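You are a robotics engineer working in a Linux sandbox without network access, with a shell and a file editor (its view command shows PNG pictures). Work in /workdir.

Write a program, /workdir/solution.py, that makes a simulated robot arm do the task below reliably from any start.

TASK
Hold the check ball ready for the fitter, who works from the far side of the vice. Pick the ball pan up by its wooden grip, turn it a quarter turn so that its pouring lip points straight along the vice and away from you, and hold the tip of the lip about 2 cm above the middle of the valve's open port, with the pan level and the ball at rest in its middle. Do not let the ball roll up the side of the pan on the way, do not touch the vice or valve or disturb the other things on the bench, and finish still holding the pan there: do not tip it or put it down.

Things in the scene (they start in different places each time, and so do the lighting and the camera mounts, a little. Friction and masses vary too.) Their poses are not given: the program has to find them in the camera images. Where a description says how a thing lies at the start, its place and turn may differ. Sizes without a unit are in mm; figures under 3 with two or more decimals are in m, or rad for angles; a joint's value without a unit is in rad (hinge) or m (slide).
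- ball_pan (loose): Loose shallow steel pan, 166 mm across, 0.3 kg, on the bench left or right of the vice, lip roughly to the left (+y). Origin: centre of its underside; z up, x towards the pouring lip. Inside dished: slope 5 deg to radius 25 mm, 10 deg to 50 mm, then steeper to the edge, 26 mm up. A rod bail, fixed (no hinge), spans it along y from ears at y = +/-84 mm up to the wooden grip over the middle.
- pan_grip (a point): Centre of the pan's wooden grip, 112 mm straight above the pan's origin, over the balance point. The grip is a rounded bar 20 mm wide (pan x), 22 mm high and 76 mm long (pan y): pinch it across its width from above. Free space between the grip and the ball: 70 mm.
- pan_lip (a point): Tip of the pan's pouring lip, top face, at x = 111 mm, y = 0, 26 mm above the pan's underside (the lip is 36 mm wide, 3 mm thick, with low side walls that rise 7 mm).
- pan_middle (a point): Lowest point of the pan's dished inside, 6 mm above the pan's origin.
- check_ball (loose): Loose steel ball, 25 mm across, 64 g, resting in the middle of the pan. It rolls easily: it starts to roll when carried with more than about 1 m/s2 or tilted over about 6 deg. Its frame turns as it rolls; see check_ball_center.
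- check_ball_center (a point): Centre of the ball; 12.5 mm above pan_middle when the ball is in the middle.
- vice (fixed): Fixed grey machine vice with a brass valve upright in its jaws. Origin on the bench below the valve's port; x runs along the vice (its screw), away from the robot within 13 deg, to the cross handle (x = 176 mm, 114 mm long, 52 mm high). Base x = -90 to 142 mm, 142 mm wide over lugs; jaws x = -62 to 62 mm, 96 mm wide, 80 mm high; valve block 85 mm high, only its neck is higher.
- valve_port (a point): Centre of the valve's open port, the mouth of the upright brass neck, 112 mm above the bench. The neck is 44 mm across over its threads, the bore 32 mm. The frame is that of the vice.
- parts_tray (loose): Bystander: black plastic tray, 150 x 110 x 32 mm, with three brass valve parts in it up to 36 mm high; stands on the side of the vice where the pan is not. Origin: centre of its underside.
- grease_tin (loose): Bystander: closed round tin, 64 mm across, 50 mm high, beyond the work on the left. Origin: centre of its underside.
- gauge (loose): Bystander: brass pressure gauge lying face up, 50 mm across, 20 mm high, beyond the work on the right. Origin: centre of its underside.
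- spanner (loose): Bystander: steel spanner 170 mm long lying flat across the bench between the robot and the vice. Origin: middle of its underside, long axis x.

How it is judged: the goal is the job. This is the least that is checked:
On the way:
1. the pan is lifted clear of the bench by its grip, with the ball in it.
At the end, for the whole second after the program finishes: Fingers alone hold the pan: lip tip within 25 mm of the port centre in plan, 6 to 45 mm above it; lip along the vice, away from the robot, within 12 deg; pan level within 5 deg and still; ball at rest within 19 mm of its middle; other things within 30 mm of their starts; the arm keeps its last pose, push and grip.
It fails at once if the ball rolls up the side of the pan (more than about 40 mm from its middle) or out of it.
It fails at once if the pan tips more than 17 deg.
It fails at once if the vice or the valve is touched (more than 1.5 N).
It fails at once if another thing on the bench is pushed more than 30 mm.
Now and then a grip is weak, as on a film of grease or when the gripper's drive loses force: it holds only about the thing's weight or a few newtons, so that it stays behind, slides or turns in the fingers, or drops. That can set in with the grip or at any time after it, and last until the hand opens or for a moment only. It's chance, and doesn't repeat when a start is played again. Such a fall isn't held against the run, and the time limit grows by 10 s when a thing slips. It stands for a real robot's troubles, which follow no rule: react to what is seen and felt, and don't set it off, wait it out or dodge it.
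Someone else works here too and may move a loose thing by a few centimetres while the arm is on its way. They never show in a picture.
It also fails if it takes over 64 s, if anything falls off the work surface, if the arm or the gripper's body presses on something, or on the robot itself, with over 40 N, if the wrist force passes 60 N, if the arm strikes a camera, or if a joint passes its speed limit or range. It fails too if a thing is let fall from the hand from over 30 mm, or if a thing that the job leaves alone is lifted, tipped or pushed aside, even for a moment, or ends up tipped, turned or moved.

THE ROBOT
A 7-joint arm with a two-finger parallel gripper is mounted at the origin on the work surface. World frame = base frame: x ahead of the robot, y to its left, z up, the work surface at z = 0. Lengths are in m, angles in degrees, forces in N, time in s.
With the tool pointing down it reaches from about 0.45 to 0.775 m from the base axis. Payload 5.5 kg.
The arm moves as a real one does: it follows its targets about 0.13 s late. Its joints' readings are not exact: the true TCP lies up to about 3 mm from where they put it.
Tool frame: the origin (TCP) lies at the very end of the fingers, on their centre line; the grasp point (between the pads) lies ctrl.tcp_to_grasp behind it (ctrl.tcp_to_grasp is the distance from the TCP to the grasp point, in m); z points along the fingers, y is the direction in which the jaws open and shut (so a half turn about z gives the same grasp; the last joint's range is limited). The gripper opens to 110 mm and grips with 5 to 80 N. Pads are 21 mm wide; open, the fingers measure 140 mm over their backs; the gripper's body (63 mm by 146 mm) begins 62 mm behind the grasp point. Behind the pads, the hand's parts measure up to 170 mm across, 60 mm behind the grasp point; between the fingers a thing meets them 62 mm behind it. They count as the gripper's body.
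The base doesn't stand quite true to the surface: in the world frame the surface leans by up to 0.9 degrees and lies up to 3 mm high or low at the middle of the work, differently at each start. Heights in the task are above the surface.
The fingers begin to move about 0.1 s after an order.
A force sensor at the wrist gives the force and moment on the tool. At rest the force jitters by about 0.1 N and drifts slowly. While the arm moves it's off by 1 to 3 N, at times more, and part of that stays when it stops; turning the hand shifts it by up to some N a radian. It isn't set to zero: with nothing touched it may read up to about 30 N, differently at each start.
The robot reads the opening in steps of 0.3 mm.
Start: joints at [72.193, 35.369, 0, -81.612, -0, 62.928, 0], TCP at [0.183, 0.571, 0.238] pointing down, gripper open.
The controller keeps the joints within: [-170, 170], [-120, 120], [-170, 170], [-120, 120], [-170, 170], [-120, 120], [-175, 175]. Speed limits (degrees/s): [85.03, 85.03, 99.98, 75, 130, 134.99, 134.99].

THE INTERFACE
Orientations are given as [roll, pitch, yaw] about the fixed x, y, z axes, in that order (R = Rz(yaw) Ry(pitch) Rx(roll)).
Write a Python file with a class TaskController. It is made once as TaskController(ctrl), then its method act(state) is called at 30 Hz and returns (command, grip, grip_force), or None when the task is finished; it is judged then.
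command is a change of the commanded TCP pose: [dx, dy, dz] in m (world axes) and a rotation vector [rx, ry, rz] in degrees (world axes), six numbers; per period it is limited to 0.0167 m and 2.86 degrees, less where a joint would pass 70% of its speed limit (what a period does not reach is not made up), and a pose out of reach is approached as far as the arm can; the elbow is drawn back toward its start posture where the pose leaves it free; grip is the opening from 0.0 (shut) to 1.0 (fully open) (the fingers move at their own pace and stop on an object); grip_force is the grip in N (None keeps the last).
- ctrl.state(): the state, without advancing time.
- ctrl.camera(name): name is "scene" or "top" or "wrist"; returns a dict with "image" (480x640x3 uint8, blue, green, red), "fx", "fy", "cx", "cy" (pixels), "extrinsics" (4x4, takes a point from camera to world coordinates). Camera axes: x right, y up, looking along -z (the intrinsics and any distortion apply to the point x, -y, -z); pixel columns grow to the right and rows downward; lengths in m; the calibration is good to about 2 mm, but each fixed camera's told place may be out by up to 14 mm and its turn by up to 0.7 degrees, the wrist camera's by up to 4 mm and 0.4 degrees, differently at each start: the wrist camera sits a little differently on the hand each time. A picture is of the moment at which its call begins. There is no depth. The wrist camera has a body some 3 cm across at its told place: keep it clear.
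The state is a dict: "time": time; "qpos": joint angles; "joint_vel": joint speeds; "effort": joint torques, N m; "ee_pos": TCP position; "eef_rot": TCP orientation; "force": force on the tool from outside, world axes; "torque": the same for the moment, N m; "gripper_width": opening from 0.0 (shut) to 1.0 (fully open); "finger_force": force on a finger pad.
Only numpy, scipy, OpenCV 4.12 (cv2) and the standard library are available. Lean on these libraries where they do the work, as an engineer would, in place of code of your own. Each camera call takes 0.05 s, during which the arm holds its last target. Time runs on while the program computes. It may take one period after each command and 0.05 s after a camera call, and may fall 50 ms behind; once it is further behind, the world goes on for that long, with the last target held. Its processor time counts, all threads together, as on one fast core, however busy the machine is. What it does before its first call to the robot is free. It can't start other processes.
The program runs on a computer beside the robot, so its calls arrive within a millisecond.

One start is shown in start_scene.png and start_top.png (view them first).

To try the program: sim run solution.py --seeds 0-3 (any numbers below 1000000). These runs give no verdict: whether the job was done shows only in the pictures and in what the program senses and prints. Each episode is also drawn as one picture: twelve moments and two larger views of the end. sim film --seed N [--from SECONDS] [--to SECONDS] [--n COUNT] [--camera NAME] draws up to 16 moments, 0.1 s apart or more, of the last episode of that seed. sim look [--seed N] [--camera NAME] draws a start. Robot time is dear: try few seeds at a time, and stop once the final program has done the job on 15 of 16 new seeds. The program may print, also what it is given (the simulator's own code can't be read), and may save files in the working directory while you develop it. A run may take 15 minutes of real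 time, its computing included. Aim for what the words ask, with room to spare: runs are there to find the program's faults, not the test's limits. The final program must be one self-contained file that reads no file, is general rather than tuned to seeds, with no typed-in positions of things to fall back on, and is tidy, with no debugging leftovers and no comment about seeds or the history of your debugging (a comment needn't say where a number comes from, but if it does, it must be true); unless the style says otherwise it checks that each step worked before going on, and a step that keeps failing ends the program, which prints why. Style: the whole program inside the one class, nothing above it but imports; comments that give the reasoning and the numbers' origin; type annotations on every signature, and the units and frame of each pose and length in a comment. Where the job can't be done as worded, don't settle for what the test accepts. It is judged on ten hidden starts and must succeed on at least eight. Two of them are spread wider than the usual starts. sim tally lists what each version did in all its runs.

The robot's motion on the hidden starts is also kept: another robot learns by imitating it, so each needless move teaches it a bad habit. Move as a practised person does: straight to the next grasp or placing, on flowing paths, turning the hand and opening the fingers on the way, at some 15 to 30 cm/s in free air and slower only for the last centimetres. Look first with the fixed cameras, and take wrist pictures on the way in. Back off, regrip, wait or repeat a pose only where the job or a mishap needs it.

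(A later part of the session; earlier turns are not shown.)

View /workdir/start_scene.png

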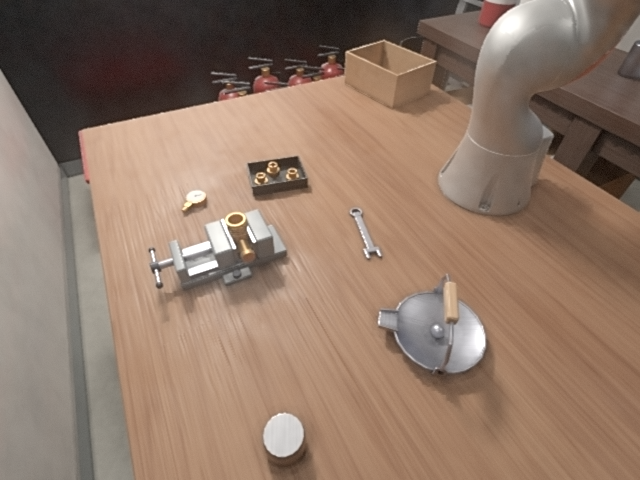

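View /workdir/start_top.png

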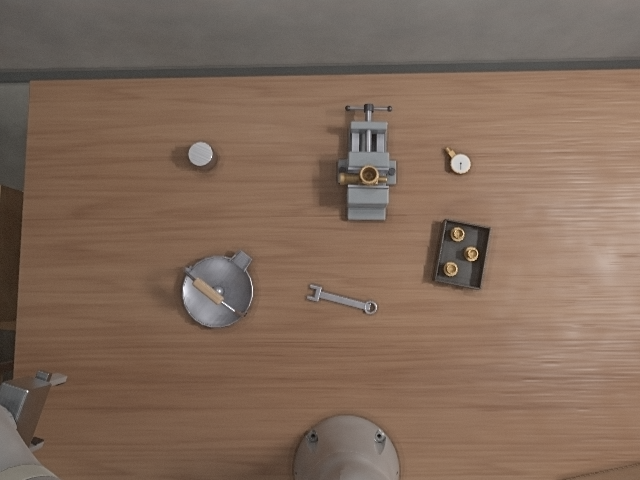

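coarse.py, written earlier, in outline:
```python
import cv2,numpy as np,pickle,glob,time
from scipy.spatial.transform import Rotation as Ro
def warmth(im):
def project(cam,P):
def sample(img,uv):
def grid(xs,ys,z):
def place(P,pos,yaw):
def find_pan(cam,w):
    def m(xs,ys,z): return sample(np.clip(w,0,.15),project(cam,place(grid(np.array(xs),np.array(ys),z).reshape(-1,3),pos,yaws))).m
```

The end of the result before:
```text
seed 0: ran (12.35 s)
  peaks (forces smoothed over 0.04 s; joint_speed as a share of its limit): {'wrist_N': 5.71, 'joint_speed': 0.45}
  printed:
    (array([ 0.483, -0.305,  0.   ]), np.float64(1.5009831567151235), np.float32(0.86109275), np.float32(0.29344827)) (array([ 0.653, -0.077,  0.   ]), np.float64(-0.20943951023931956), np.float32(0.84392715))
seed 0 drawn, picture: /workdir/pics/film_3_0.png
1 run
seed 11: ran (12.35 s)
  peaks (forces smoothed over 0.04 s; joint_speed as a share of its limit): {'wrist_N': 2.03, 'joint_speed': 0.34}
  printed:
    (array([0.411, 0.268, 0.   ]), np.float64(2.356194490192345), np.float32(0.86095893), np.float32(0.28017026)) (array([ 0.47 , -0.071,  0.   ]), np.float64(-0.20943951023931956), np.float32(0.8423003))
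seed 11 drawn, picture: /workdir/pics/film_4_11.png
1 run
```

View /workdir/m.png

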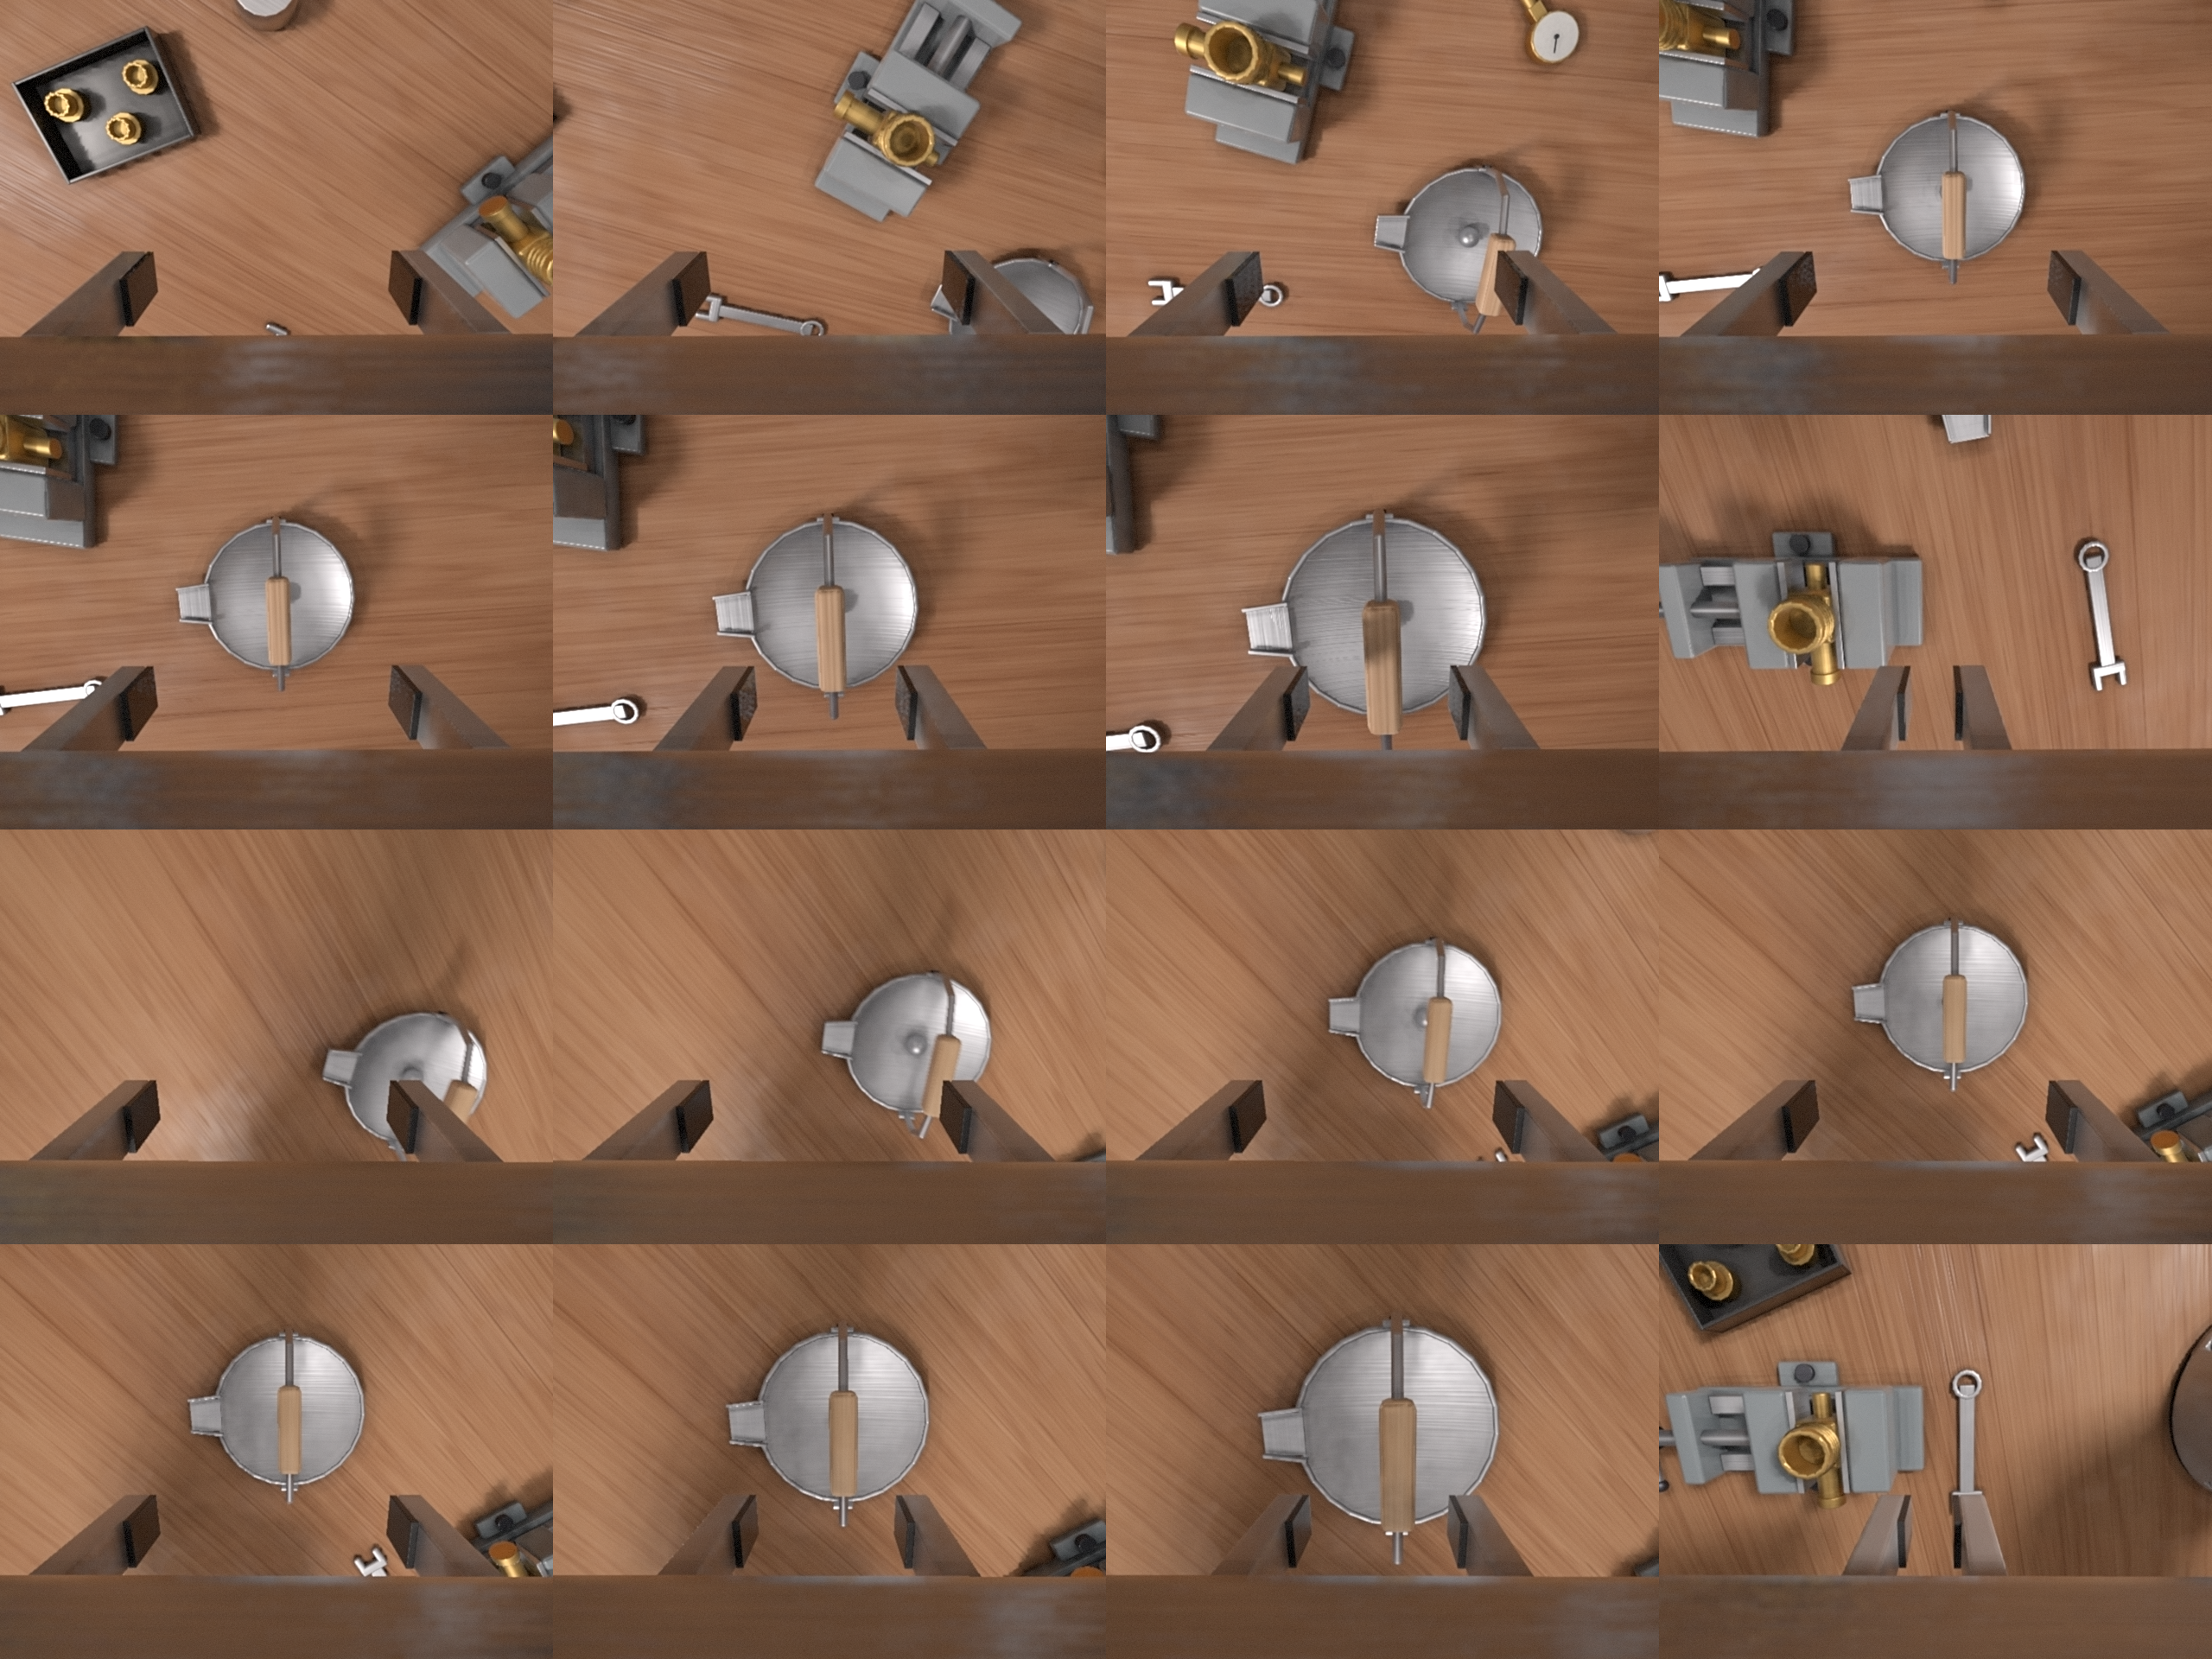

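```bash
cd /workdir; python3 - <<'E'
import pickle,glob,cv2,numpy as np
np.set_printoptions(precision=4,suppress=True,linewidth=200)
for k,f in enumerate(sorted(glob.glob('data/p_*'))):
    log,pics=pickle.load(open(f,'rb'))
    for i,(st,p,y) in enumerate(log):
        if (k==0 and (i<4 or 52<i<70)) or i%20==0 or i==len(log)-1 or (k==0 and 119<i<135):
            v=np.linalg.norm(st['ee_pos']-log[i-1][0]['ee_pos'])/(st['time']-log[i-1][0]['time'])
            print(i,round(st['time'],3),st['ee_pos'],((p-st['ee_pos'])*1e3).round(1),round(v,3),st['eef_rot'].round(2),round(np.degrees(y),1),st['qpos'].round(1),st['force'].round(1),round(st['gripper_width'],3))
    print()
log,pics=pickle.load(open(sorted(glob.glob('data/p_*'))[0],'rb'))
cv2.imwrite('z.png',np.hstack([cv2.resize(pics[-2][1]['image'][80:400,130:470],None,fx=3,fy=3,interpolation=cv2.INTER_CUBIC),cv2.resize(pics[-1][1]['image'][80:400,0:400],None,fx=3,fy=3,interpolation=cv2.INTER_CUBIC)]))
E
```

View /workdir/z.png

View /workdir/pics/film_4_11.png

```text
0 0.0 [0.1835 0.5713 0.2375] [ 0.3 -0.1 -0. ] -0.066 [ 180.      0.09 -107.81] -107.8 [ 72.2  35.4   0.  -81.6  -0.   62.9   0. ] [  7.1  13.9 -23.3] 0.999
1 0.133 [0.1835 0.5713 0.2375] [ 1.  -0.4  0. ] 0.0 [-180.      0.09 -107.81] -107.9 [ 72.2  35.4  -0.  -81.6  -0.   62.9   0. ] [  7.   13.8 -23.2] 0.999
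2 0.167 [0.1835 0.5713 0.2375] [ 2.3 -0.8  0. ] 0.002 [ 180.      0.09 -107.81] -108.0 [ 72.2  35.4  -0.  -81.6   0.   62.9  -0. ] [  7.   14.  -23.1] 0.999
3 0.2 [0.1837 0.5712 0.2375] [ 4.  -1.4 -0. ] 0.004 [ 180.      0.09 -107.82] -108.1 [ 72.2  35.4  -0.  -81.6   0.   62.9  -0. ] [  6.4  14.2 -23.3] 0.999
20 0.817 [0.247  0.5449 0.2375] [ 34.5 -18.2   0. ] 0.211 [ 179.99    0.09 -112.6 ] -115.3 [ 66.7  35.2  -1.6 -82.    1.1  62.8  -2.5] [  4.5  14.6 -22.8] 0.999
40 1.533 [0.4214 0.4164 0.2375] [ 41.1 -49.    0. ] 0.397 [ 180.      0.09 -127.89] -132.4 [ 48.8  34.6  -6.2 -83.2   4.   62.4 -10.3] [  6.7  15.6 -23.9] 0.999
53 2.017 [0.5249 0.264  0.2375] [ 25.6 -64.1   0. ] 0.434 [ 180.      0.09 -140.98] -145.9 [ 33.3  34.2  -9.8 -84.2   6.2  62.1 -16.7] [  8.3  14.  -23.1] 0.999
54 2.05 [0.5309 0.2507 0.2375] [ 24.  -64.9   0. ] 0.44 [ 180.      0.09 -142.03] -147.0 [ 32.   34.1 -10.  -84.2   6.4  62.1 -17.2] [ 10.   14.6 -22.9] 0.999
55 2.083 [0.5367 0.2371 0.2375] [ 22.4 -65.5   0. ] 0.442 [-180.      0.09 -143.07] -148.0 [ 30.8  34.1 -10.3 -84.3   6.5  62.1 -17.7] [  8.   14.  -23.4] 0.999
56 2.117 [0.5421 0.2234 0.2375] [ 20.7 -66.1   0. ] 0.442 [-180.      0.09 -144.13] -149.1 [ 29.5  34.1 -10.5 -84.4   6.7  62.1 -18.3] [  7.5  13.7 -22. ] 0.999
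57 2.15 [0.5472 0.2095 0.2375] [ 19.1 -66.5   0. ] 0.444 [-180.      0.09 -145.18] -150.1 [ 28.3  34.  -10.8 -84.5   6.9  62.  -18.8] [  7.5  14.9 -23.9] 0.999
58 2.183 [0.552  0.1955 0.2375] [ 17.3 -66.9   0. ] 0.445 [-180.      0.09 -146.24] -151.2 [ 27.   34.  -11.1 -84.6   7.   62.  -19.3] [  7.   14.3 -24. ] 0.999
59 2.217 [0.5563 0.1813 0.2375] [ 15.6 -67.1   0. ] 0.443 [-180.      0.1  -147.29] -152.2 [ 25.7  34.  -11.3 -84.6   7.2  62.  -19.8] [  7.   12.8 -22.7] 0.999
60 2.3 [0.565  0.1485 0.2375] [  9.2 -48.6  -0. ] 0.408 [-179.97    0.09 -149.74] -153.3 [ 22.8  33.9 -11.9 -84.8   7.5  61.9 -20.9] [  9.9   6.9 -22.3] 0.999
61 2.333 [0.5671 0.1392 0.2375] [  9.  -53.8  -0. ] 0.284 [-179.97    0.09 -150.41] -154.3 [ 22.   33.9 -12.1 -84.9   7.6  61.9 -21.2] [  8.1  16.  -23. ] 0.999
62 2.367 [0.5691 0.1299 0.2375] [  8.6 -58.7   0. ] 0.285 [-180.      0.09 -151.09] -155.3 [ 21.1  33.9 -12.2 -84.9   7.7  61.9 -21.6] [  6.7  17.4 -23.8] 0.999
63 2.4 [0.5711 0.1191 0.2375] [  7.8 -62.1   0. ] 0.331 [ 179.99    0.1  -151.87] -156.4 [ 20.2  33.9 -12.4 -85.    7.8  61.9 -22. ] [  7.7  16.4 -24.3] 0.999
64 2.433 [0.5732 0.1069 0.2375] [  6.5 -64.1   0. ] 0.372 [ 179.99    0.1  -152.75] -157.4 [ 19.1  33.8 -12.6 -85.1   7.9  61.9 -22.4] [  8.6  15.9 -24.6] 0.999
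65 2.467 [0.5751 0.0938 0.2375] [  5.1 -65.    0. ] 0.396 [ 179.99    0.1  -153.7 ] -158.4 [ 17.9  33.8 -12.8 -85.1   8.1  61.9 -22.8] [  8.2  15.2 -23.1] 0.999
66 2.5 [0.5768 0.0802 0.2375] [  3.5 -65.3   0. ] 0.412 [ 179.99    0.1  -154.69] -159.4 [ 16.8  33.8 -13.  -85.2   8.2  61.9 -23.3] [  7.7  14.  -23.8] 0.999
67 2.533 [0.5782 0.0663 0.2375] [  2.  -65.3   0. ] 0.418 [ 180.      0.1  -155.69] -160.4 [ 15.5  33.8 -13.2 -85.3   8.3  61.8 -23.8] [  5.7  13.4 -23. ] 0.999
68 2.567 [0.5792 0.0523 0.2375] [  0.4 -64.9   0. ] 0.419 [-180.      0.1  -156.69] -161.4 [ 14.3  33.7 -13.4 -85.3   8.4  61.8 -24.2] [  8.4  13.2 -22.6] 0.999
69 2.6 [0.5799 0.0384 0.2375] [ -1.1 -64.4   0. ] 0.42 [-180.      0.09 -157.7 ] -162.3 [ 13.1  33.7 -13.6 -85.4   8.6  61.8 -24.7] [  7.9  12.2 -23.5] 0.999
80 3.017 [ 0.5672 -0.1069  0.2375] [-13.6 -51.3   0. ] 0.332 [ 179.99    0.1  -168.24] -172.1 [ -0.   33.4 -15.5 -86.2   9.7  61.6 -29.5] [  7.6  11.6 -21.8] 0.999
100 3.733 [ 0.5015 -0.2755  0.2375] [-11.6 -18.9   0. ] 0.172 [-180.      0.09  178.54] -183.1 [-17.3  32.9 -16.5 -87.2  10.2  61.3 -34.8] [  7.5  12.2 -23.2] 0.999
120 4.45 [ 0.483  -0.305   0.2375] [-0.  -0.  -0.3] 0.0 [180.     0.09 176.  ] -184.0 [-22.7  32.5 -13.8 -87.4   8.5  61.  -34.5] [  8.   13.2 -23.4] 0.999
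121 4.533 [ 0.483  -0.305   0.2375] [ 0.   0.  -1.2] 0.0 [180.     0.09 176.  ] -184.0 [-23.   32.5 -13.4 -87.4   8.2  61.  -34.3] [  7.9  13.2 -23.5] 0.999
122 4.567 [ 0.483  -0.305   0.2375] [ 0.   0.  -2.6] 0.001 [-180.      0.09  176.  ] -184.0 [-23.   32.5 -13.3 -87.4   8.2  61.  -34.3] [  8.   13.1 -23.2] 0.999
123 4.6 [ 0.483  -0.305   0.2373] [-0.   0.  -4.3] 0.004 [-180.      0.09  176.  ] -184.0 [-23.1  32.5 -13.2 -87.4   8.1  61.  -34.2] [  8.1  13.3 -22.9] 0.999
124 4.633 [ 0.483  -0.305   0.2369] [-0.   0.  -6.2] 0.012 [-180.     0.1  176. ] -184.0 [-23.2  32.5 -13.1 -87.4   8.   60.9 -34.2] [  8.1  13.3 -22.6] 0.957
125 4.667 [ 0.4831 -0.305   0.2362] [-0.1  0.  -8.1] 0.023 [-179.99    0.1   176.  ] -184.0 [-23.3  32.5 -12.9 -87.4   8.   60.8 -34.1] [  7.9  12.6 -22.7] 0.871
126 4.7 [ 0.4831 -0.3051  0.235 ] [-0.1  0.1 -9.8] 0.035 [-179.99    0.1   176.  ] -184.0 [-23.4  32.6 -12.8 -87.5   7.9  60.7 -34.1] [  7.7  12.7 -22.3] 0.766
127 4.733 [ 0.4831 -0.3051  0.2334] [ -0.1   0.1 -11.3] 0.047 [-179.99    0.11  176.  ] -184.0 [-23.5  32.7 -12.6 -87.6   7.8  60.5 -34. ] [  8.2  12.8 -22. ] 0.683
128 4.767 [ 0.4831 -0.3051  0.2315] [ -0.1   0.1 -12.7] 0.059 [-179.99    0.11  176.  ] -184.0 [-23.6  32.8 -12.4 -87.7   7.8  60.2 -34. ] [  7.4  12.3 -22.5] 0.641
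129 4.8 [ 0.4831 -0.3051  0.2291] [ -0.1   0.1 -13.7] 0.07 [-179.99    0.11  176.  ] -184.0 [-23.7  33.  -12.3 -87.8   7.7  59.9 -33.9] [  7.6  12.8 -23. ] 0.62
130 4.833 [ 0.4831 -0.3051  0.2265] [ -0.1   0.1 -14.5] 0.078 [-179.99    0.1   176.  ] -184.0 [-23.9  33.1 -12.1 -88.    7.7  59.6 -33.9] [  7.9  12.9 -23. ] 0.609
131 4.867 [ 0.483  -0.305   0.2236] [ -0.   0. -15.] 0.086 [-179.99    0.1   176.  ] -184.0 [-24.   33.3 -11.9 -88.1   7.6  59.3 -33.9] [  8.1  12.7 -22.7] 0.604
132 4.9 [ 0.483  -0.305   0.2206] [ -0.    0.  -15.2] 0.091 [-179.99    0.1   176.  ] -184.0 [-24.1  33.5 -11.7 -88.3   7.6  58.9 -33.9] [  8.2  12.6 -22.7] 0.602
133 4.933 [ 0.483  -0.305   0.2174] [ -0.    0.  -15.1] 0.095 [-179.99    0.1   176.  ] -184.0 [-24.2  33.7 -11.6 -88.4   7.5  58.5 -33.8] [  8.4  13.7 -22.8] 0.602
134 4.967 [ 0.483  -0.305   0.2142] [ -0.    0.  -14.8] 0.097 [-180.      0.09  176.  ] -184.0 [-24.3  34.  -11.4 -88.6   7.5  58.1 -33.8] [  8.1  13.  -22.9] 0.602
140 5.167 [ 0.483  -0.305   0.1967] [ 0.   0.  -6.7] 0.072 [180.     0.08 176.  ] -184.0 [-25.   35.2 -10.4 -89.3   7.3  56.1 -33.6] [  7.3  12.  -24.7] 0.599
160 5.883 [ 0.4831 -0.3051  0.1785] [ -0.1   0.1 -15.2] 0.083 [-179.99    0.1   176.  ] -184.0 [-26.7  36.5  -8.  -90.    5.9  53.8 -32.6] [  8.   12.4 -22. ] 0.599
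180 6.55 [ 0.483 -0.305  0.14 ] [ 0.  -0.   0.4] 0.001 [180.     0.09 176.  ] -184.0 [-28.1  39.7  -6.  -91.1   5.1  49.4 -32. ] [  7.9  13.  -23.3] 0.599
200 7.267 [ 0.4831 -0.3051  0.2002] [-0.1  0.1  9.8] 0.105 [-179.99    0.11  176.  ] -184.0 [-28.8  34.7  -5.1 -89.2   3.5  56.2 -30.9] [  7.4  13.5 -22.5] 0.18
220 7.933 [ 0.4911 -0.2885  0.2096] [ 4.8 10.4 -0.2] 0.065 [-180.      0.09  169.19] -195.0 [-26.7  33.8  -5.3 -89.1   3.5  57.2 -22.2] [  7.6  13.8 -22.8] 0.18
240 8.6 [ 0.5147 -0.2303  0.2085] [ 5.6 17.3 -0.3] 0.114 [-180.      0.09  145.92] -220.9 [-18.2  33.3  -8.3 -90.3   5.5  56.7   5.9] [  8.1  11.7 -23.9] 0.18
260 9.267 [ 0.535  -0.1529  0.2069] [ 3.1 18.  -0.3] 0.119 [-180.      0.09  115.91] -251.0 [ -7.4  32.9 -11.9 -91.7   7.7  56.2  42.4] [  8.3  11.9 -23.3] 0.18
280 9.933 [ 0.5434 -0.0846  0.2056] [ 0.6 11.8 -0.2] 0.082 [-180.      0.09   89.78] -274.7 [  1.4  32.5 -14.1 -93.    9.   55.7  74.6] [  6.4  12.7 -23.8] 0.18
300 10.6 [ 0.5444 -0.0543  0.205 ] [0.  0.3 0. ] 0.007 [-180.      0.09   78.16] -282.0 [  3.9  32.1 -13.1 -93.5   8.3  55.4  89.8] [  7.   12.1 -23.1] 0.18
312 11.0 [ 0.5444 -0.0539  0.205 ] [0. 0. 0.] 0.0 [-180.      0.09   78.  ] -282.0 [  2.7  32.  -11.4 -93.5   7.2  55.3  90.8] [  6.9  12.  -23.3] 0.18

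0 0.0 [0.1835 0.5713 0.2375] [ 0.1 -0.1 -0. ] -0.059 [ 180.      0.09 -107.81] -107.8 [ 72.2  35.4  -0.  -81.6   0.   62.9  -0. ] [-10.8   6.8  -8.2] 0.999
20 0.817 [0.2055 0.5564 0.2375] [12.1 -8.8  0. ] 0.081 [ 180.      0.09 -109.52] -110.5 [ 70.1  34.5  -0.6 -83.    0.4  62.4  -1. ] [-10.5   6.7  -8.3] 0.999
40 1.533 [0.2691 0.5038 0.2375] [ 16.9 -16.9  -0. ] 0.149 [ 180.      0.09 -114.97] -116.6 [ 63.5  31.9  -2.4 -87.4   1.4  60.6  -4.2] [-10.7   6.8  -8.4] 0.999
60 2.3 [0.342  0.4177 0.2375] [  9.7 -14.9  -0. ] 0.147 [-179.99    0.09 -122.77] -124.0 [ 54.2  28.3  -4.7 -93.3   2.6  58.4  -8.6] [-9.   3.6 -7.7] 0.999
80 3.017 [0.3863 0.338  0.2375] [  7.1 -17.   -0. ] 0.116 [ 180.      0.09 -129.38] -130.8 [ 46.2  25.2  -6.5 -98.1   3.3  56.7 -12.1] [-10.5   7.3  -8.3] 0.999
100 3.733 [0.4078 0.2794 0.2375] [ 2.1 -7.3 -0. ] 0.058 [-180.      0.09 -134.09] -134.7 [  40.1   23.1   -7.2 -101.4    3.4   55.6  -14.4] [-11.2   7.1  -8. ] 0.999
120 4.45 [0.411  0.268  0.2375] [-0.  -0.  -0.3] 0.0 [-180.      0.09 -135.  ] -135.0 [  38.    22.6   -6.1 -102.1    2.9   55.4  -14.3] [-11.   7.  -8.] 0.999
140 5.167 [0.411  0.268  0.1967] [-0.  -0.  -6.7] 0.072 [-180.      0.08 -135.  ] -135.0 [  36.8   26.1   -4.7 -104.1    2.7   49.9  -14.1] [-10.7   7.   -8.5] 0.599
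160 5.883 [0.4111 0.2681 0.1785] [ -0.1  -0.1 -15.2] 0.082 [-180.      0.11 -135.  ] -135.0 [  36.    27.7   -3.7 -104.8    2.4   47.5  -13.9] [-10.4   6.2  -7.5] 0.599
180 6.55 [0.411  0.268  0.1401] [0.  0.  0.4] 0.001 [ 180.      0.09 -135.  ] -135.0 [  35.4   31.5   -2.9 -105.9    2.3   42.5  -13.8] [-11.    6.9  -7.9] 0.599
200 7.267 [0.4111 0.2681 0.2001] [-0.1 -0.1  9.9] 0.105 [-180.      0.11 -135.  ] -135.0 [  35.2   25.7   -2.6 -103.9    1.5   50.3  -13.2] [-10.2   7.5  -7.6] 0.18
220 7.933 [0.4161 0.2431 0.2097] [  2.5 -15.4  -0.2] 0.089 [-180.      0.09 -145.19] -151.5 [  34.    23.9   -4.7 -105.     2.4   51.1   -6.6] [-12.1   7.9  -8.5] 0.18
240 8.6 [0.423  0.1593 0.2085] [ -1.  -23.7  -0.3] 0.15 [-179.99    0.09  179.89] -190.3 [  31.2   21.1  -12.7 -110.     5.9   49.4   15.6] [-11.4   6.1  -8.6] 0.18
260 9.267 [0.4092 0.0588 0.2069] [ -6.4 -21.3  -0.4] 0.146 [-180.      0.1   134.86] -235.5 [  28.2   17.8  -23.1 -116.3    9.3   47.6   44.9] [-11.5   6.2  -8.3] 0.18
280 9.933 [ 0.3871 -0.0178  0.2082] [-14.3 -11.8  -2.9] 0.088 [-179.67    0.02   95.66] -271.1 [  25.5   15.8  -31.9 -119.9   11.2   47.4   71.2] [-11.3   6.8  -7.4] 0.18
300 10.6 [ 0.3805 -0.0487  0.2115] [-19.    0.8  -6.5] 0.007 [-179.19    0.01   78.22] -282.0 [  24.7   15.9  -36.4 -120.    12.6   48.6   82.6] [-10.7   7.   -8.1] 0.18
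312 11.0 [ 0.3804 -0.0491  0.2115] [-18.9   1.2  -6.5] 0.0 [-179.18    0.01   78.  ] -282.0 [  24.7   15.9  -36.4 -120.    12.6   48.6   82.8] [-10.6   7.2  -8. ] 0.18
```

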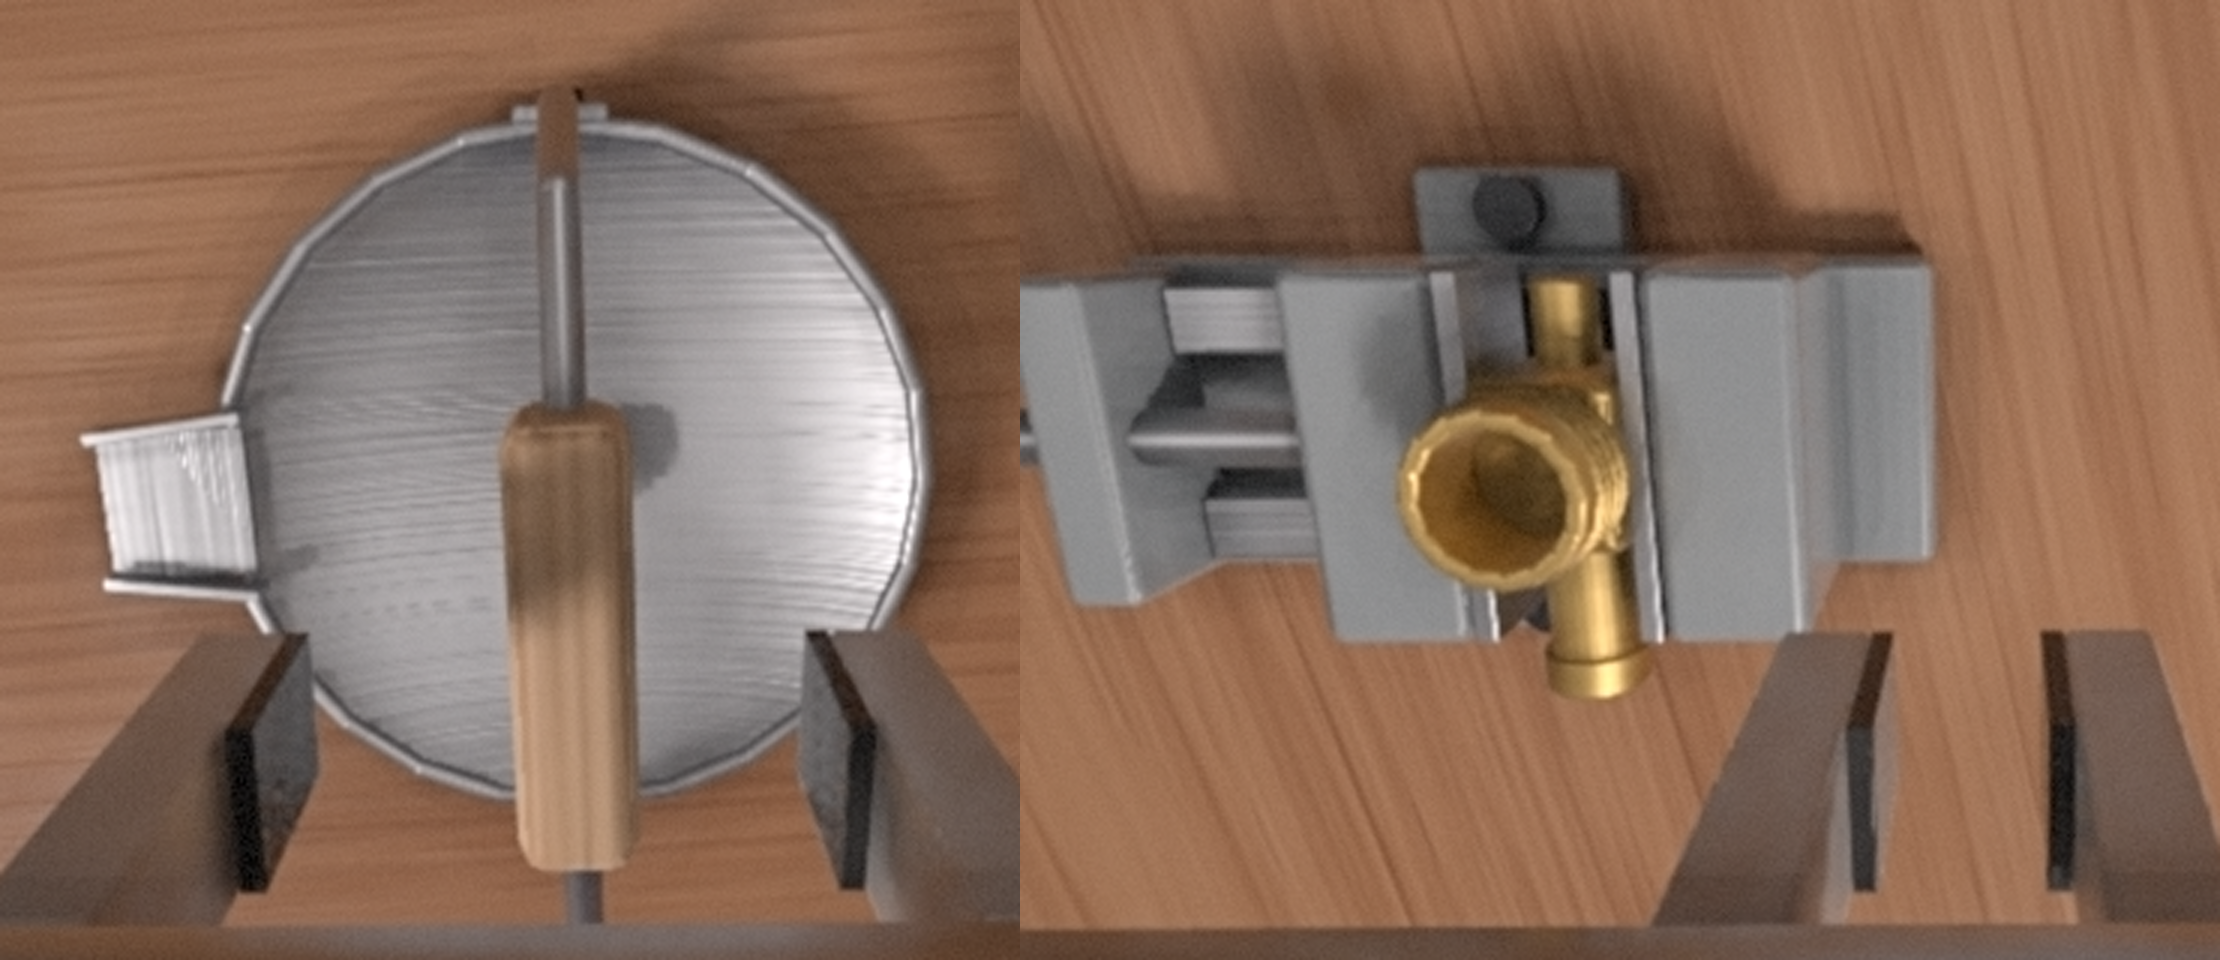

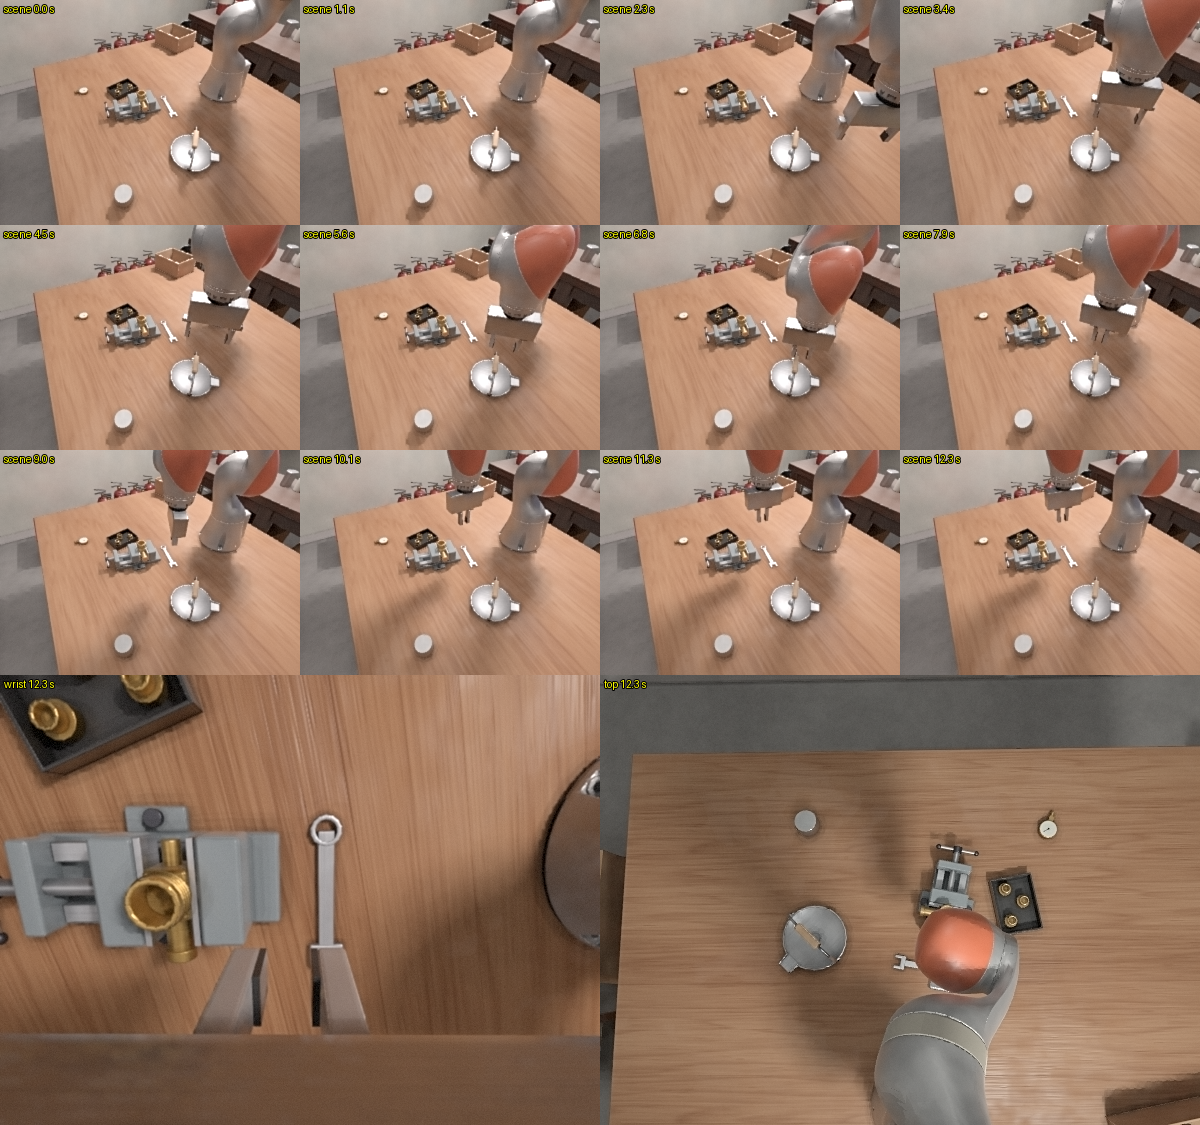

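```bash
cd /workdir; time (for s in $(seq 48 199); do f=$(sim look --seed $s --camera top | cut -d' ' -f2); mv $f looks/top_$s.png; done; for s in $(seq 0 15); do f=$(sim look --seed $s --camera wrist | cut -d' ' -f2); mv $f looks/wr_$s.png; done)
python3 - <<'E'
from coarse import *
np.set_printoptions(precision=3,suppress=True,linewidth=200)
cam=pickle.load(open(sorted(glob.glob('data/s_*'))[0],'rb'))['top']; R=[]
for s in range(200):
    w=warmth(cv2.imread(f'looks/top_{s}.png')); p=find_pan(cam,w); v=find_vice(cam,w)
    g=v[0][:2]-.111*np.array([np.cos(v[1]),np.sin(v[1])])
    R.append([s,np.hypot(*g),*v[0][:2],np.degrees(v[1]),v[2],np.hypot(*p[0][:2]),*p[0][:2],p[2],p[3],np.linalg.norm(p[0]-v[0])])
R=np.array(R); print(R[R[:,1].argsort()][:16]); print(R.min(0),R.max(0),sep='\n'); print(np.histogram(R[:,2],12)); print(R[R[:,-1].argsort()][:5]);print(R[R[:,6].argsort()][[0,1,2,-3,-2,-1]])
o=[cv2.imread(f'looks/wr_{s}.png')[270:400,80:560] for s in range(16)]
cv2.imwrite('m.png',np.vstack([np.hstack(o[i:i+4]) for i in range(0,16,4)]))
E
```

View /workdir/m.png

```text
[[156.      0.37    0.479  -0.044  -9.      0.825   0.503   0.375  -0.335   0.894   0.26    0.309]
 [ 11.      0.386   0.488  -0.092 -12.      0.827   0.497   0.435   0.241   0.866   0.282   0.337]
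 [188.      0.39    0.5    -0.02    3.      0.834   0.584   0.462   0.358   0.856   0.277   0.38 ]
 [ 34.      0.403   0.512   0.043   0.      0.844   0.532   0.441   0.298   0.872   0.25    0.265]
 [148.      0.404   0.509   0.079   6.      0.834   0.468   0.372  -0.284   0.861   0.28    0.388]
 [ 29.      0.405   0.515   0.013  -6.      0.841   0.492   0.432  -0.236   0.874   0.28    0.262]
 [ 61.      0.406   0.515   0.046   6.      0.831   0.561   0.405   0.388   0.873   0.285   0.359]
 [  1.      0.409   0.515   0.067  12.      0.835   0.628   0.552  -0.299   0.869   0.273   0.368]
 [111.      0.409   0.509  -0.08    6.      0.829   0.457   0.42    0.181   0.868   0.274   0.276]
 [ 86.      0.411   0.506  -0.119  -3.      0.852   0.67    0.528  -0.413   0.859   0.282   0.295]
 [129.      0.415   0.524   0.028  12.      0.832   0.571   0.516  -0.245   0.893   0.264   0.273]
 [ 72.      0.417   0.518  -0.101 -12.      0.857   0.658   0.546  -0.368   0.843   0.262   0.268]
 [184.      0.42    0.527   0.064   6.      0.839   0.677   0.537   0.412   0.854   0.279   0.348]
 [ 58.      0.423   0.53    0.031  -9.      0.843   0.474   0.408   0.241   0.875   0.271   0.243]
 [196.      0.429   0.536   0.061  12.      0.843   0.59    0.507   0.301   0.866   0.272   0.242]
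 [155.      0.43    0.539   0.043   3.      0.843   0.417   0.357  -0.215   0.879   0.263   0.316]]
[  0.      0.37    0.479  -0.182 -15.      0.781   0.417   0.336  -0.44    0.803   0.221   0.175]
[199.      0.633   0.743   0.184  12.      0.868   0.725   0.651   0.472   0.902   0.293   0.584]
(array([ 3,  9, 15, 21, 21, 25, 29, 22, 16, 19, 16,  4]), array([0.479, 0.501, 0.523, 0.545, 0.567, 0.589, 0.611, 0.633, 0.655, 0.677, 0.699, 0.721, 0.743]))
[[ 79.      0.477   0.584  -0.044 -15.      0.799   0.542   0.504  -0.2     0.828   0.253   0.175]
 [132.      0.458   0.566   0.04   12.      0.819   0.521   0.48    0.202   0.855   0.26    0.183]
 [113.      0.461   0.572  -0.011   0.      0.845   0.567   0.534  -0.191   0.893   0.25    0.184]
 [165.      0.492   0.587  -0.101   9.      0.856   0.611   0.543  -0.281   0.884   0.267   0.185]
 [  8.      0.444   0.518   0.184   3.      0.834   0.651   0.531   0.376   0.836   0.276   0.192]]
[[155.      0.43    0.539   0.043   3.      0.843   0.417   0.357  -0.215   0.879   0.263   0.316]
 [120.      0.499   0.593  -0.116   6.      0.835   0.429   0.366   0.223   0.879   0.276   0.408]
 [ 24.      0.509   0.608  -0.11    0.      0.848   0.444   0.396  -0.2     0.861   0.272   0.23 ]
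 [149.      0.45    0.56    0.004   6.      0.845   0.713   0.597  -0.389   0.854   0.274   0.395]
 [143.      0.504   0.602   0.121   3.      0.842   0.715   0.57   -0.431   0.804   0.221   0.553]
 [160.      0.571   0.674  -0.086   3.      0.842   0.725   0.612   0.388   0.854   0.261   0.478]]

real	10m44.125s
user	0m8.765s
sys	0m2.501s
```

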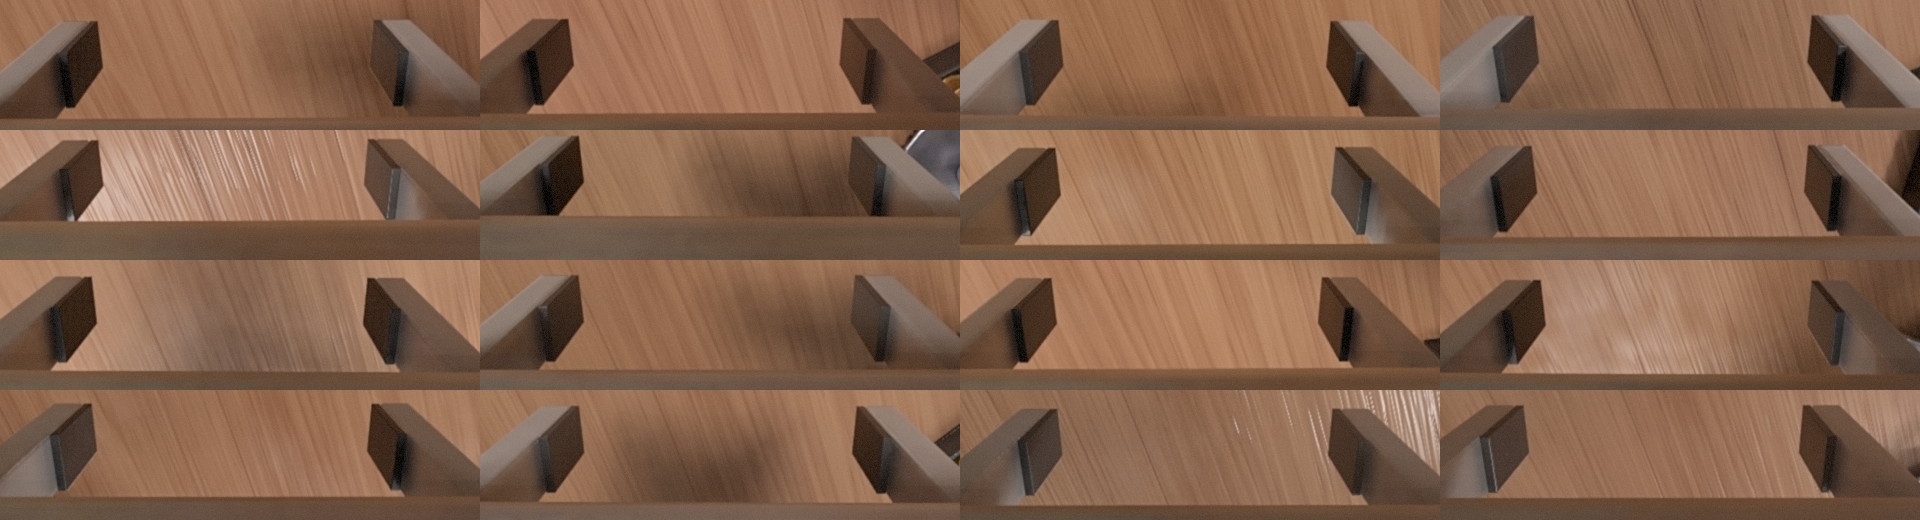

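```bash
cd /workdir; cat > meas.py <<'E'
from coarse import *
def rect(cam,pos,yaw,z,xs,ys):
    G=grid(xs,ys,z); P=place(G.reshape(-1,3),pos,np.array(yaw)).reshape(G.shape)
    im=sample(cam['image'],project(cam,P)).transpose(1,0,2)[::-1].copy()
    for i,x in enumerate(xs):
        if round(x*1e4)%200==0: im[::4,i]=(0,255,0); cv2.putText(im,str(round(x*1e3)),(i+2,12),0,.4,(0,255,255))
    for i,y in enumerate(ys[::-1]):
        if round(y*1e4)%200==0: im[i,::4]=(0,255,0); cv2.putText(im,str(round(y*1e3)),(2,i-2),0,.4,(0,255,255))
    return im
log,pics=pickle.load(open(sorted(glob.glob('data/p_*'))[0],'rb'))
xs=np.arange(-400,520)*.00025; ys=np.arange(-400,400)*.00025
p,_,_,_=0,0,0,0
o=[]
for k in (-4,-2):
    o.append(rect(pics[k][1],np.array([.485,-.3075,0]),np.radians(87.5),.026,xs,ys))
o.append(rect(pics[-1][1],np.array([.65,-.08,0]),np.radians(-12),.08,xs,ys))
o.append(rect(pics[-7][1],np.array([.65,-.08,0]),np.radians(-12),.08,xs,ys))
cv2.imwrite('m.png',np.vstack([np.hstack(o[:2]),np.hstack(o[2:])]))
E
python3 meas.py
```

View /workdir/m.png

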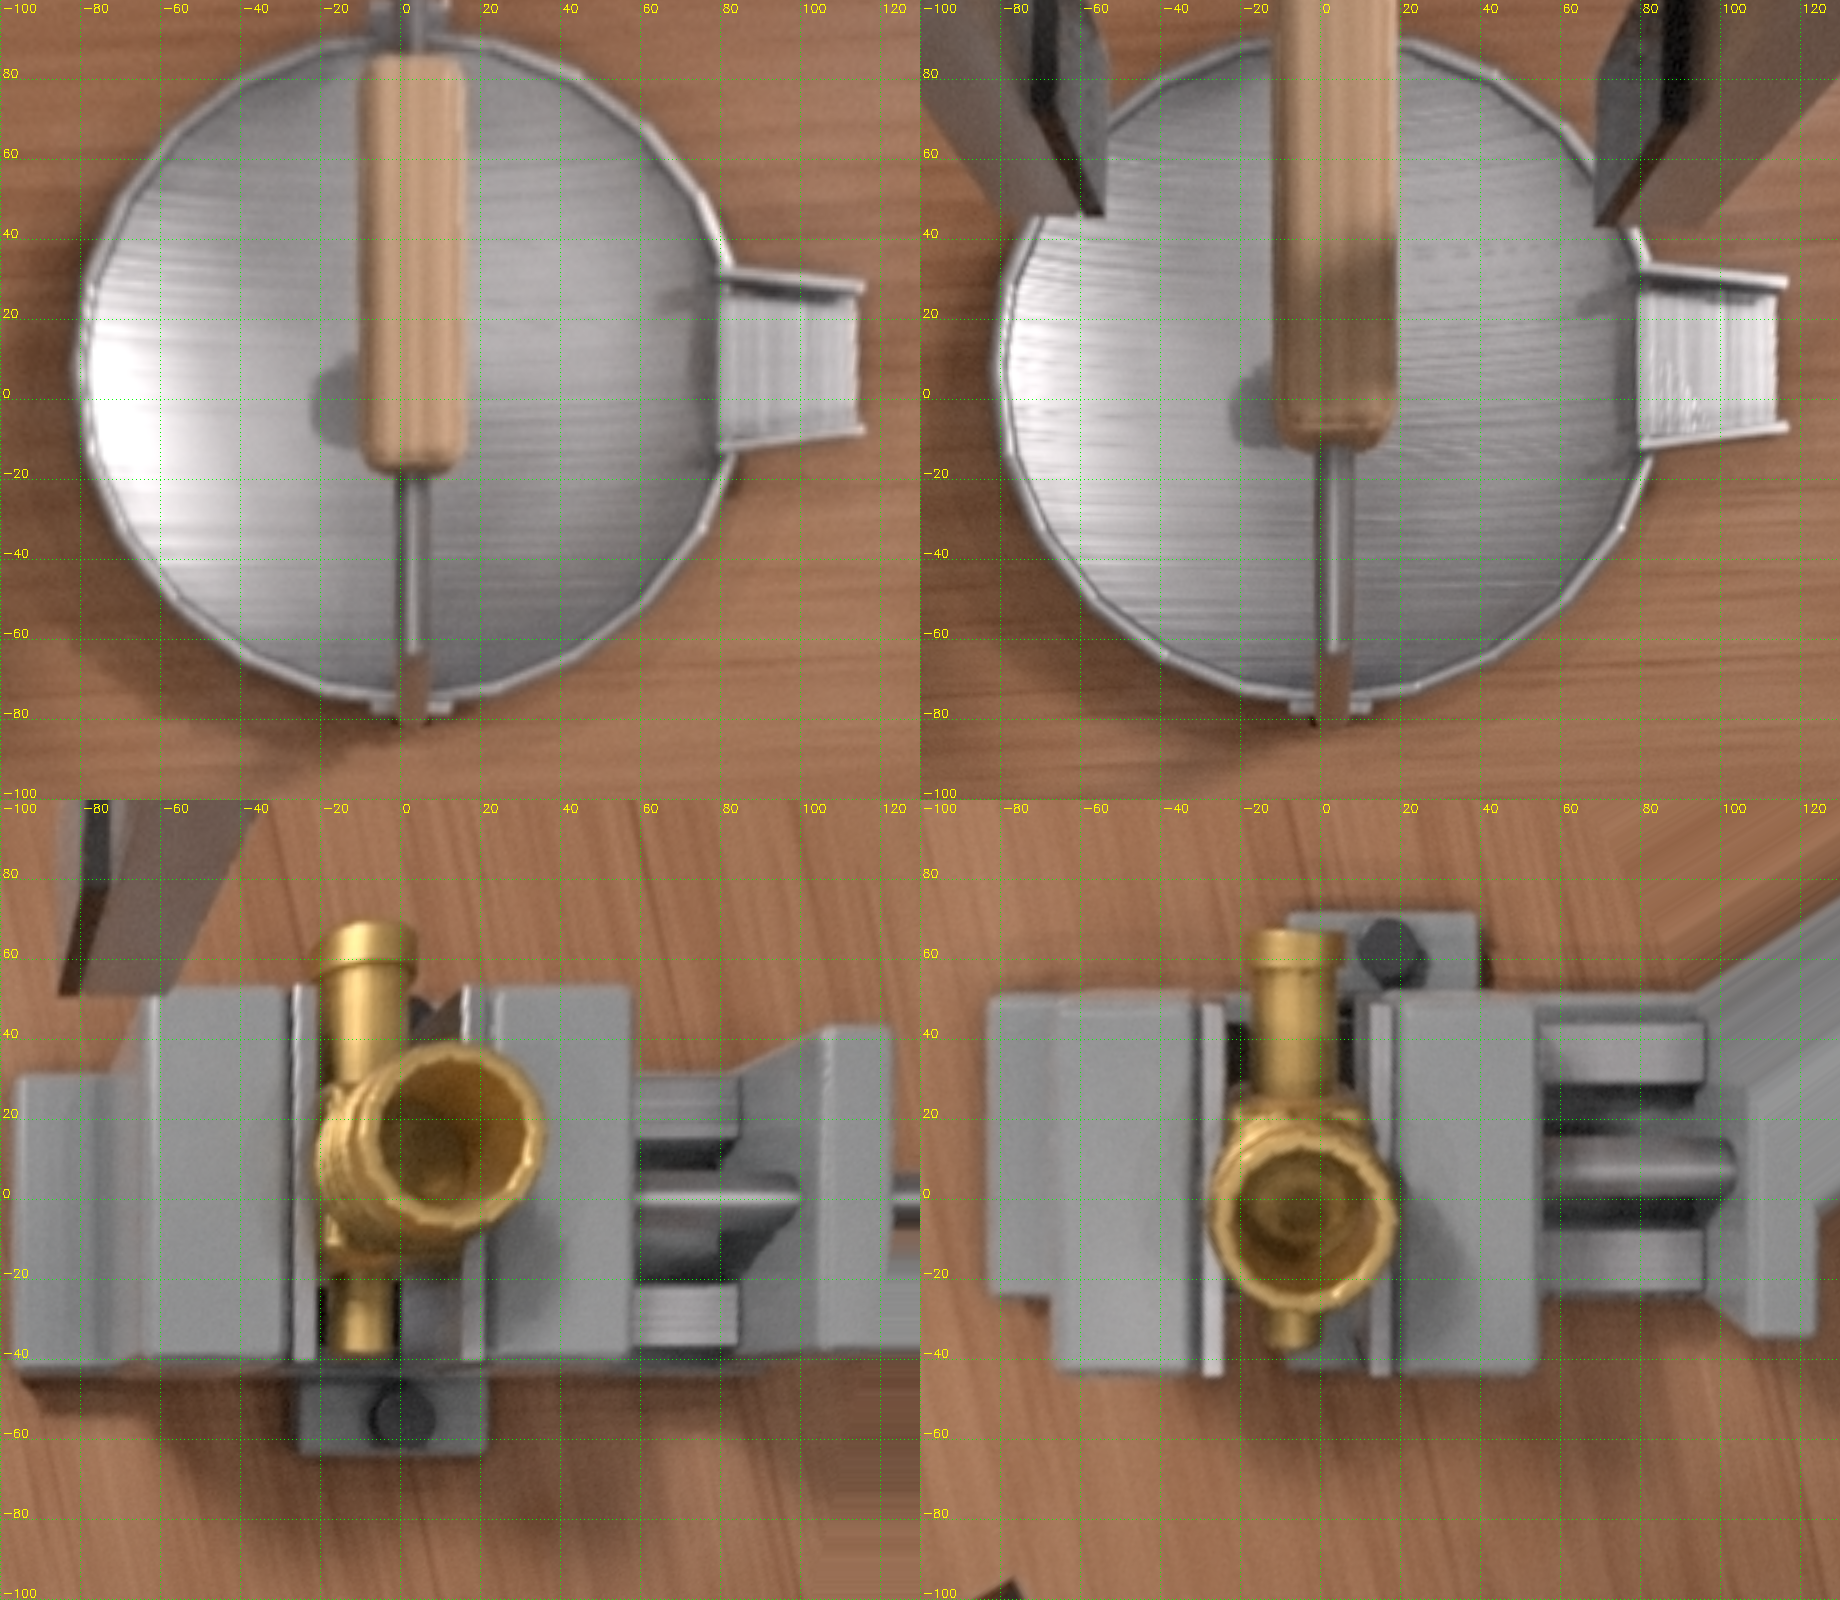

